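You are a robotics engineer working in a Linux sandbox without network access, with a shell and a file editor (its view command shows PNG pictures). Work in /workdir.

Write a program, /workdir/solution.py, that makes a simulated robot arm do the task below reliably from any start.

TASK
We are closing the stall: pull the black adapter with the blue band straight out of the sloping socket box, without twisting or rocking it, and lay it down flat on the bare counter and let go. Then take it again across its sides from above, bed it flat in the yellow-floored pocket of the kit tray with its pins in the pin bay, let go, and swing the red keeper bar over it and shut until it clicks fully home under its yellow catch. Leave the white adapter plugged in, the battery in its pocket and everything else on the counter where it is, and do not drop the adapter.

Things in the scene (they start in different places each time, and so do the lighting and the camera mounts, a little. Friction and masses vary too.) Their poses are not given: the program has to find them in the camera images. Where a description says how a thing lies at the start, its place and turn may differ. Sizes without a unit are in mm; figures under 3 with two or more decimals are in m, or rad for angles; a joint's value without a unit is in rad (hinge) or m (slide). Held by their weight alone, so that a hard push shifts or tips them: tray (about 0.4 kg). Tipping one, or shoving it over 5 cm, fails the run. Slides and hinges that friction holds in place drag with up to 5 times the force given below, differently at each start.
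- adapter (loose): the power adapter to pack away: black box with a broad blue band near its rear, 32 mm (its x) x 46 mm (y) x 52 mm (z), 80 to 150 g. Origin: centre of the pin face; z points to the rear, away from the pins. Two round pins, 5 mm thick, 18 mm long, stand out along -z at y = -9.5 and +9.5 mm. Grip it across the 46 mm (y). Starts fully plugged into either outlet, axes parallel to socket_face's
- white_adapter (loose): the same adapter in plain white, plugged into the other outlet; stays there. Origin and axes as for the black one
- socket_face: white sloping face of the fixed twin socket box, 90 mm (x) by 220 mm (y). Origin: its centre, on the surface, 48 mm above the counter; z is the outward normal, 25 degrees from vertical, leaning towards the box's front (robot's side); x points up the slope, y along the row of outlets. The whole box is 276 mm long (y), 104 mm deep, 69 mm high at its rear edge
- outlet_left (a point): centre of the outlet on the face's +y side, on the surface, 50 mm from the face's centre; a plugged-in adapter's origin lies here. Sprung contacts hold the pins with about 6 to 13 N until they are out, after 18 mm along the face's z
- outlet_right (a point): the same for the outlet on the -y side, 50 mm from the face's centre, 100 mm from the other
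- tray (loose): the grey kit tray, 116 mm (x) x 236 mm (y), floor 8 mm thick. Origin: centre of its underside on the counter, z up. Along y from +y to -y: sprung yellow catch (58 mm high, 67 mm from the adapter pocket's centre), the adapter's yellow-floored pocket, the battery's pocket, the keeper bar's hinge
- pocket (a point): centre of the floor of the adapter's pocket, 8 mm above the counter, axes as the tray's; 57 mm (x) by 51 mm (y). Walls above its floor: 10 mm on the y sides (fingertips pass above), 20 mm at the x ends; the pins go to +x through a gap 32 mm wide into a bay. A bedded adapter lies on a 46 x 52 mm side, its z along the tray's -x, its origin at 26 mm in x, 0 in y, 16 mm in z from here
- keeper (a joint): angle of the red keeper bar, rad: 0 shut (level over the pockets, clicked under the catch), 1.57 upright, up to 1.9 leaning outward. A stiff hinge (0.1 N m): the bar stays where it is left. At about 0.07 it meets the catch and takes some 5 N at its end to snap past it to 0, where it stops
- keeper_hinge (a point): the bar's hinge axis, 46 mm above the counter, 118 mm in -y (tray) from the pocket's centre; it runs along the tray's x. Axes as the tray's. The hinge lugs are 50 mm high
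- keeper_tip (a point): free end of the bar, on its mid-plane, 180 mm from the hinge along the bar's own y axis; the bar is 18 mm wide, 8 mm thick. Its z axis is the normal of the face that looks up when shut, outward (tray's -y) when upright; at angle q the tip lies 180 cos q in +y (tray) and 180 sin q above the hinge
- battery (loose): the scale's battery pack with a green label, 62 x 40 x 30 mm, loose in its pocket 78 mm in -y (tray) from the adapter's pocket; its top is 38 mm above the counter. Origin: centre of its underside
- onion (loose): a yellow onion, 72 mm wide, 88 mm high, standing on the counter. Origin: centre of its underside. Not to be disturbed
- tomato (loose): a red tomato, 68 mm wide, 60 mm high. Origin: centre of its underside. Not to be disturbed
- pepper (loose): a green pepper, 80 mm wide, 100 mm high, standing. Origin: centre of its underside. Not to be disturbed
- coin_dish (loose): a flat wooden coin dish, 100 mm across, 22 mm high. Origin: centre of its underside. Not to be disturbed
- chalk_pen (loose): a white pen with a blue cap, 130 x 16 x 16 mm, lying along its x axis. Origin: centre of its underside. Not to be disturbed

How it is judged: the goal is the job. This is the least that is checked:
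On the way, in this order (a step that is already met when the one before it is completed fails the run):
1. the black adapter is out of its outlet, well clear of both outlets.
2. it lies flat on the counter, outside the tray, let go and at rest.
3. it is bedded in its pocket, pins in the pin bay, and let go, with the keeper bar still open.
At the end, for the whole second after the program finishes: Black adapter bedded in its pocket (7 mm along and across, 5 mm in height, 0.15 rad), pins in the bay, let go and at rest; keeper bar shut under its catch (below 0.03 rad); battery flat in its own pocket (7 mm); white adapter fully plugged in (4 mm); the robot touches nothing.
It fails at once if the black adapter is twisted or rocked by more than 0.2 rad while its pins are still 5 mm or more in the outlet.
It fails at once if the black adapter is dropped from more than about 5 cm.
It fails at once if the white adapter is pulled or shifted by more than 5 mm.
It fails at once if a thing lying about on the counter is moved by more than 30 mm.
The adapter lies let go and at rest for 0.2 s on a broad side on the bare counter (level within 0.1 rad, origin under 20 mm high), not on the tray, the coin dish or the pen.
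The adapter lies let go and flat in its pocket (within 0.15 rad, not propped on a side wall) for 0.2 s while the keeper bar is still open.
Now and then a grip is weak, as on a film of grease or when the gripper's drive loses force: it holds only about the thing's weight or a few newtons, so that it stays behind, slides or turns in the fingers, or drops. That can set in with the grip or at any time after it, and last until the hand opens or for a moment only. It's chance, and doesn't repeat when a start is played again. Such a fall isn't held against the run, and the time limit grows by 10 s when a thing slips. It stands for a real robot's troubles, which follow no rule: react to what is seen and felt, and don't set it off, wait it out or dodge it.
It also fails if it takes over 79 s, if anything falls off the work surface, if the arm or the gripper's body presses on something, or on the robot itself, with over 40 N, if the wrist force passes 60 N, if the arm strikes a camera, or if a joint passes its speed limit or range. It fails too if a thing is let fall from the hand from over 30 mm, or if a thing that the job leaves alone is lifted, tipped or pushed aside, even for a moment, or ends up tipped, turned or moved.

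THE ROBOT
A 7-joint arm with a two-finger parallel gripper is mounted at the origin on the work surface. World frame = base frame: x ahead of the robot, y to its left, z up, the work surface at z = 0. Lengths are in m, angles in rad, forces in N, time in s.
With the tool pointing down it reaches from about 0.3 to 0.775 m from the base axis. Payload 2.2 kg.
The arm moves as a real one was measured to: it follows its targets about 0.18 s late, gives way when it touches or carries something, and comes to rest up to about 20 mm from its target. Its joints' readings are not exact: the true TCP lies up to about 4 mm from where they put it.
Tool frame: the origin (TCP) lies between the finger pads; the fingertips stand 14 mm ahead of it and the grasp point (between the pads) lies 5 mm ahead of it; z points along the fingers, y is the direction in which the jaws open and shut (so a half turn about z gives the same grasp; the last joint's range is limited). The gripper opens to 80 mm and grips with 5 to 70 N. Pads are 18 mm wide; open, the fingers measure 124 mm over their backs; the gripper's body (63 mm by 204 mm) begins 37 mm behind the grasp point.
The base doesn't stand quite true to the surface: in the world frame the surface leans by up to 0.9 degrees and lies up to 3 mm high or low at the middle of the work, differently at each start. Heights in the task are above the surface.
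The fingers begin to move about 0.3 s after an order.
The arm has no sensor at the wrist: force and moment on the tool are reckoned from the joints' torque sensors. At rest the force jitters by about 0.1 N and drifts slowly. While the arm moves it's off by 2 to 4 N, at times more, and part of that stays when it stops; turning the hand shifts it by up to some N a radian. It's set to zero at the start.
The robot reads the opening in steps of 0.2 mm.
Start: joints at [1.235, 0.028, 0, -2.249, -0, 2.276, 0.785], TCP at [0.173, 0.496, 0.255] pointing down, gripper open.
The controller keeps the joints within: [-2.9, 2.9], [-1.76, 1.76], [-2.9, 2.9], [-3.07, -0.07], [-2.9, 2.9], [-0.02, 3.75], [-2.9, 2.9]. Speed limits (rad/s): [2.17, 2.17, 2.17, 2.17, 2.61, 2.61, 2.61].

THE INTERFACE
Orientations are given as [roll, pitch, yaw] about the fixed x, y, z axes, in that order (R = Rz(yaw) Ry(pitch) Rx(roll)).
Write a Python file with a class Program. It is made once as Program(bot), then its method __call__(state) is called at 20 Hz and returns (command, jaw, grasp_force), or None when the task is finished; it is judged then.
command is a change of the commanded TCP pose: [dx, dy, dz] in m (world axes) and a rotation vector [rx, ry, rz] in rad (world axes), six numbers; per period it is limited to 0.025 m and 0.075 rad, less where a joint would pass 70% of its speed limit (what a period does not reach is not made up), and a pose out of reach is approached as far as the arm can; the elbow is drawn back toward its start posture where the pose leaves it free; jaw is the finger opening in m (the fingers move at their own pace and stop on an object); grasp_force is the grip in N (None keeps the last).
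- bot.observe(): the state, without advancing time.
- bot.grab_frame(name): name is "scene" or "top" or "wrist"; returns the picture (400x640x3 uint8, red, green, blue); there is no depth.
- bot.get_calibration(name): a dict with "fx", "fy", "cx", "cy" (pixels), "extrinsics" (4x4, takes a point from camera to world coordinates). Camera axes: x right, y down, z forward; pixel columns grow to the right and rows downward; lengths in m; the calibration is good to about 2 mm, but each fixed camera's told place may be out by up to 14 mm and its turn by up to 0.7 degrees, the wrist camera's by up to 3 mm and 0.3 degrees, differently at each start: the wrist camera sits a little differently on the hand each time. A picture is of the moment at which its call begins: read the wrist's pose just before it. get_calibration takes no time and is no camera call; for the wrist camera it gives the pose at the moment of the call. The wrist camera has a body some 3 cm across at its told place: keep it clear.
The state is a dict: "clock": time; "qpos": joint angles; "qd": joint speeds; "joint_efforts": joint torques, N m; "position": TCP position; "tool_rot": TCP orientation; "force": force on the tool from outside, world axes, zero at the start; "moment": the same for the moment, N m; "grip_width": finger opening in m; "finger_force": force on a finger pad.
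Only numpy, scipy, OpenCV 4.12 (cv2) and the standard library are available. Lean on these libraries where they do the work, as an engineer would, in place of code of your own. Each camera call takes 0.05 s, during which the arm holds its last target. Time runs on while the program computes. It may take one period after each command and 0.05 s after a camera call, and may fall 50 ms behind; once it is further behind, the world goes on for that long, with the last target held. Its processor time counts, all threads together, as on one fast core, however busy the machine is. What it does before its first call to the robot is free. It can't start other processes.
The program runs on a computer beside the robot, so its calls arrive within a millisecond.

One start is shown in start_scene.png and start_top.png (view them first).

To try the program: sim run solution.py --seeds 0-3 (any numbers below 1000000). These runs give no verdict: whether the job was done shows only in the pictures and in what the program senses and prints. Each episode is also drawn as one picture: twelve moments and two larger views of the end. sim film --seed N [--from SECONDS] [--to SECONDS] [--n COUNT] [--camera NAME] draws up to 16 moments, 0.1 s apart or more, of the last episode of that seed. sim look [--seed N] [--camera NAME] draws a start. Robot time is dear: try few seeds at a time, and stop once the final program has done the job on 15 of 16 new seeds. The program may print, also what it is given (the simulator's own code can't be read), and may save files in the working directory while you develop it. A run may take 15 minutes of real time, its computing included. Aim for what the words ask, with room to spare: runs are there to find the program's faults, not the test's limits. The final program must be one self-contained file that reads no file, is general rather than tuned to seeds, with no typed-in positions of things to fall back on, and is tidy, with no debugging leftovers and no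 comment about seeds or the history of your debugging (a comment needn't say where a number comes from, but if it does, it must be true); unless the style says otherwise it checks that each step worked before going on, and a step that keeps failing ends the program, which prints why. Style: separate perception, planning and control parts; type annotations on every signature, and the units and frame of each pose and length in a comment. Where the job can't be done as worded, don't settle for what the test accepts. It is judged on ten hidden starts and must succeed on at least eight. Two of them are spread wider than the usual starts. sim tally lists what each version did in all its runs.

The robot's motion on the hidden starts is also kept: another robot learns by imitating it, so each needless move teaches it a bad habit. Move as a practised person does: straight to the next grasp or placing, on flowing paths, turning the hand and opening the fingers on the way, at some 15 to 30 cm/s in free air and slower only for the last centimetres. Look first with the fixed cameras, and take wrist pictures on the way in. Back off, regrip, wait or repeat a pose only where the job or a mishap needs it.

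View /workdir/start_scene.png

View /workdir/start_top.png

```bash
cd /workdir; ls -la; sim --help; sim run --help; sim look --help; sim film --help; nproc; python3 -V
```

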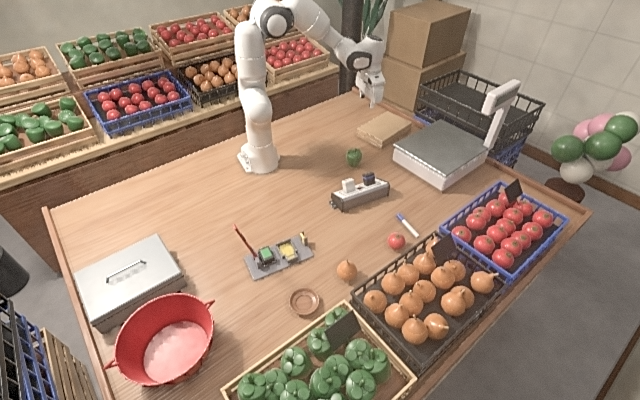

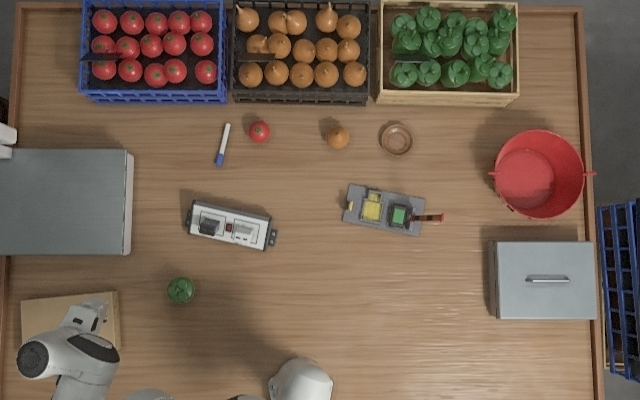

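```text
total 792
drwxr-xr-x  3 agent agent   4096 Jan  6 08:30 .
drwxr-xr-x 23 root  root    4096 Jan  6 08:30 ..
drwxr-xr-x  2 agent agent   4096 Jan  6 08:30 pics
-rw-r--r--  1 agent agent 444075 Jan  1  1970 start_scene.png
-rw-r--r--  1 agent agent 351750 Jan  1  1970 start_top.png
usage: sim [-h] {run,look,film,tally} ...

positional arguments:
  {run,look,film,tally}

options:
  -h, --help            show this help message and exit
usage: sim run [-h] [--seeds SEEDS] [--film] program

positional arguments:
  program

options:
  -h, --help     show this help message and exit
  --seeds SEEDS
  --film
usage: sim look [-h] [--seed SEED] [--camera CAMERA]

options:
  -h, --help       show this help message and exit
  --seed SEED
  --camera CAMERA
usage: sim film [-h] [--seed SEED] [--from START] [--to STOP] [--n N]
                [--camera CAMERA]

options:
  -h, --help       show this help message and exit
  --seed SEED
  --from START
  --to STOP
  --n N
  --camera CAMERA
4
Python 3.13.15
```

```bash
cd /workdir; ls pics; for s in 0 1; do sim look --seed $s; done; sim look --seed 0 --camera wrist; ls -la pics; python3 -c "import cv2,scipy,numpy;print(cv2.__version__,scipy.__version__,numpy.__version__)"; pip list 2>/dev/null
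```

```text
picture: /workdir/pics/look_1.png
picture: /workdir/pics/look_2.png
picture: /workdir/pics/look_3.png
total 1196
drwxr-xr-x 2 agent agent   4096 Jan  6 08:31 .
drwxr-xr-x 3 agent agent   4096 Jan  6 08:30 ..
-rw-r--r-- 1 agent agent 444879 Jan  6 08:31 look_1.png
-rw-r--r-- 1 agent agent 454959 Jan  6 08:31 look_2.png
-rw-r--r-- 1 agent agent 307447 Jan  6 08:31 look_3.png
4.12.0 1.16.1 2.3.5
```

View /workdir/pics/look_2.png

View /workdir/pics/look_3.png

```bash
cd /workdir; mkdir -p data; cat > cap.py <<'E'
import numpy as np, cv2, pickle, os, glob
class Program:
    def __init__(s,bot):
        s.bot=bot
        d={'state':bot.observe()}
        for n in ('top','scene','wrist'):
            d[n+'_cal']=bot.get_calibration(n); d[n]=bot.grab_frame(n)
        import time
        i=len(glob.glob('/workdir/data/start_*'))
        pickle.dump(d,open('/workdir/data/start_%d.pkl'%(time.time()*1000),'wb'))
        np.set_printoptions(precision=4,suppress=True)
        print({k:v for k,v in d.items() if k not in('top','scene','wrist')})
    def __call__(s,st): return None
E
sim run cap.py --seeds 0-0; ls data
```

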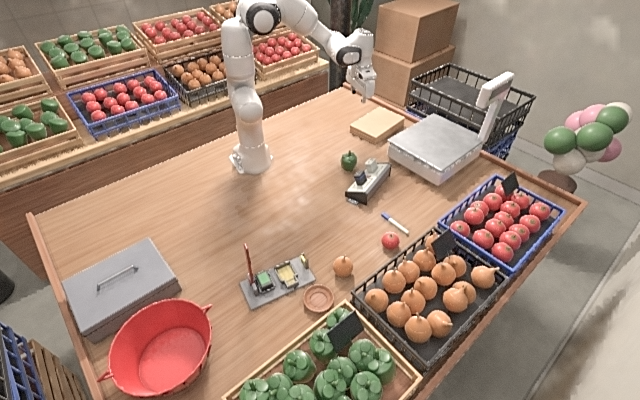

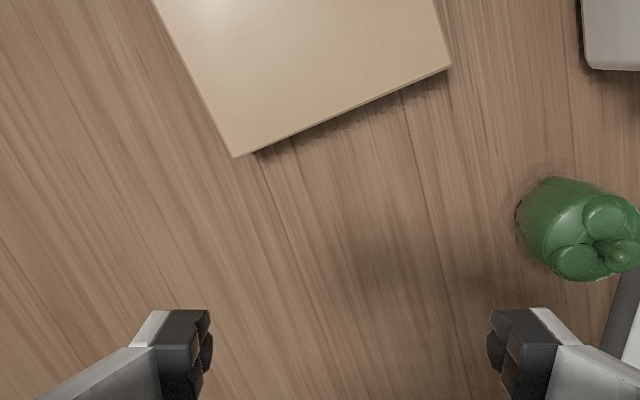

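```text
seed 0: ran (1.45 s)
  peaks (forces smoothed over 0.04 s; joint_speed as a share of its limit): {'wrist_N': 0.03, 'joint_speed': 0.0}
  printed:
    {'state': {'clock': 0.0, 'qpos': array([ 1.2349,  0.0324,  0.0001, -2.2493,  0.    ,  2.2766,  0.7854]), 'qd': array([-0.0024, -0.0018, -0.0023, -0.0007,  0.0011,  0.0043,  0.0003]), 'joint_efforts': array([ -0.0919, -30.1505,  -0.0569,  21.3841,   0.4732,   2.4329,
             0.0292]), 'position': array([0.1728, 0.4952, 0.2521]), 'tool_rot': array([-3.1416,  0.0051,  1.235 ]), 'force': array([0., 0., 0.]), 'moment': array([-0.0024, -0.0016, -0.0037]), 'finger_force': 0.0, 'grip_width': 0.08058499999999999}, 'top_cal': {'fx': 508.7751051738642, 'fy': 508.7751051738642, 'cx': 318.39914524914525, 'cy': 195.99860692455593, 'extrinsics': array([[-0.013 , -0.995 ,  0.0987,  0.3933],
           [-0.9999,  0.0137,  0.0062, -0.0616],
           [-0.0075, -0.0986, -0.9951,  1.5073],
           [ 0.    ,  0.    ,  0.    ,  1.    ]])}, 'scene_cal': {'fx': 343.71549174613654, 'fy': 343.71549174613654, 'cx': 322.4732819547544, 'cy': 202.8296497376335, 'extrinsics': array([[ 0.6483,  0.5492, -0.5273,  1.1705],
           [ 0.7613, -0.4587,  0.4583, -0.6112],
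           [ 0.0098, -0.6986, -0.7155,  1.0537],
           [ 0.    ,  0.    ,  0.    ,  1.    ]])}, 'wrist_cal': {'fx': 377.9497970204632, 'fy': 377.9497970204632, 'cx': 318.5783251672453, 'cy': 196.51429298197357, 'extrinsics': array([[ 0.9443, -0.3106, -0.1088,  0.1889],
           [-0.3291, -0.8906, -0.3139,  0.5643],
           [ 0.0006,  0.3322, -0.9432,  0.3298],
           [ 0.    ,  0.    ,  0.    ,  1.    ]])}}
1 run
start_1799224304059.pkl
```

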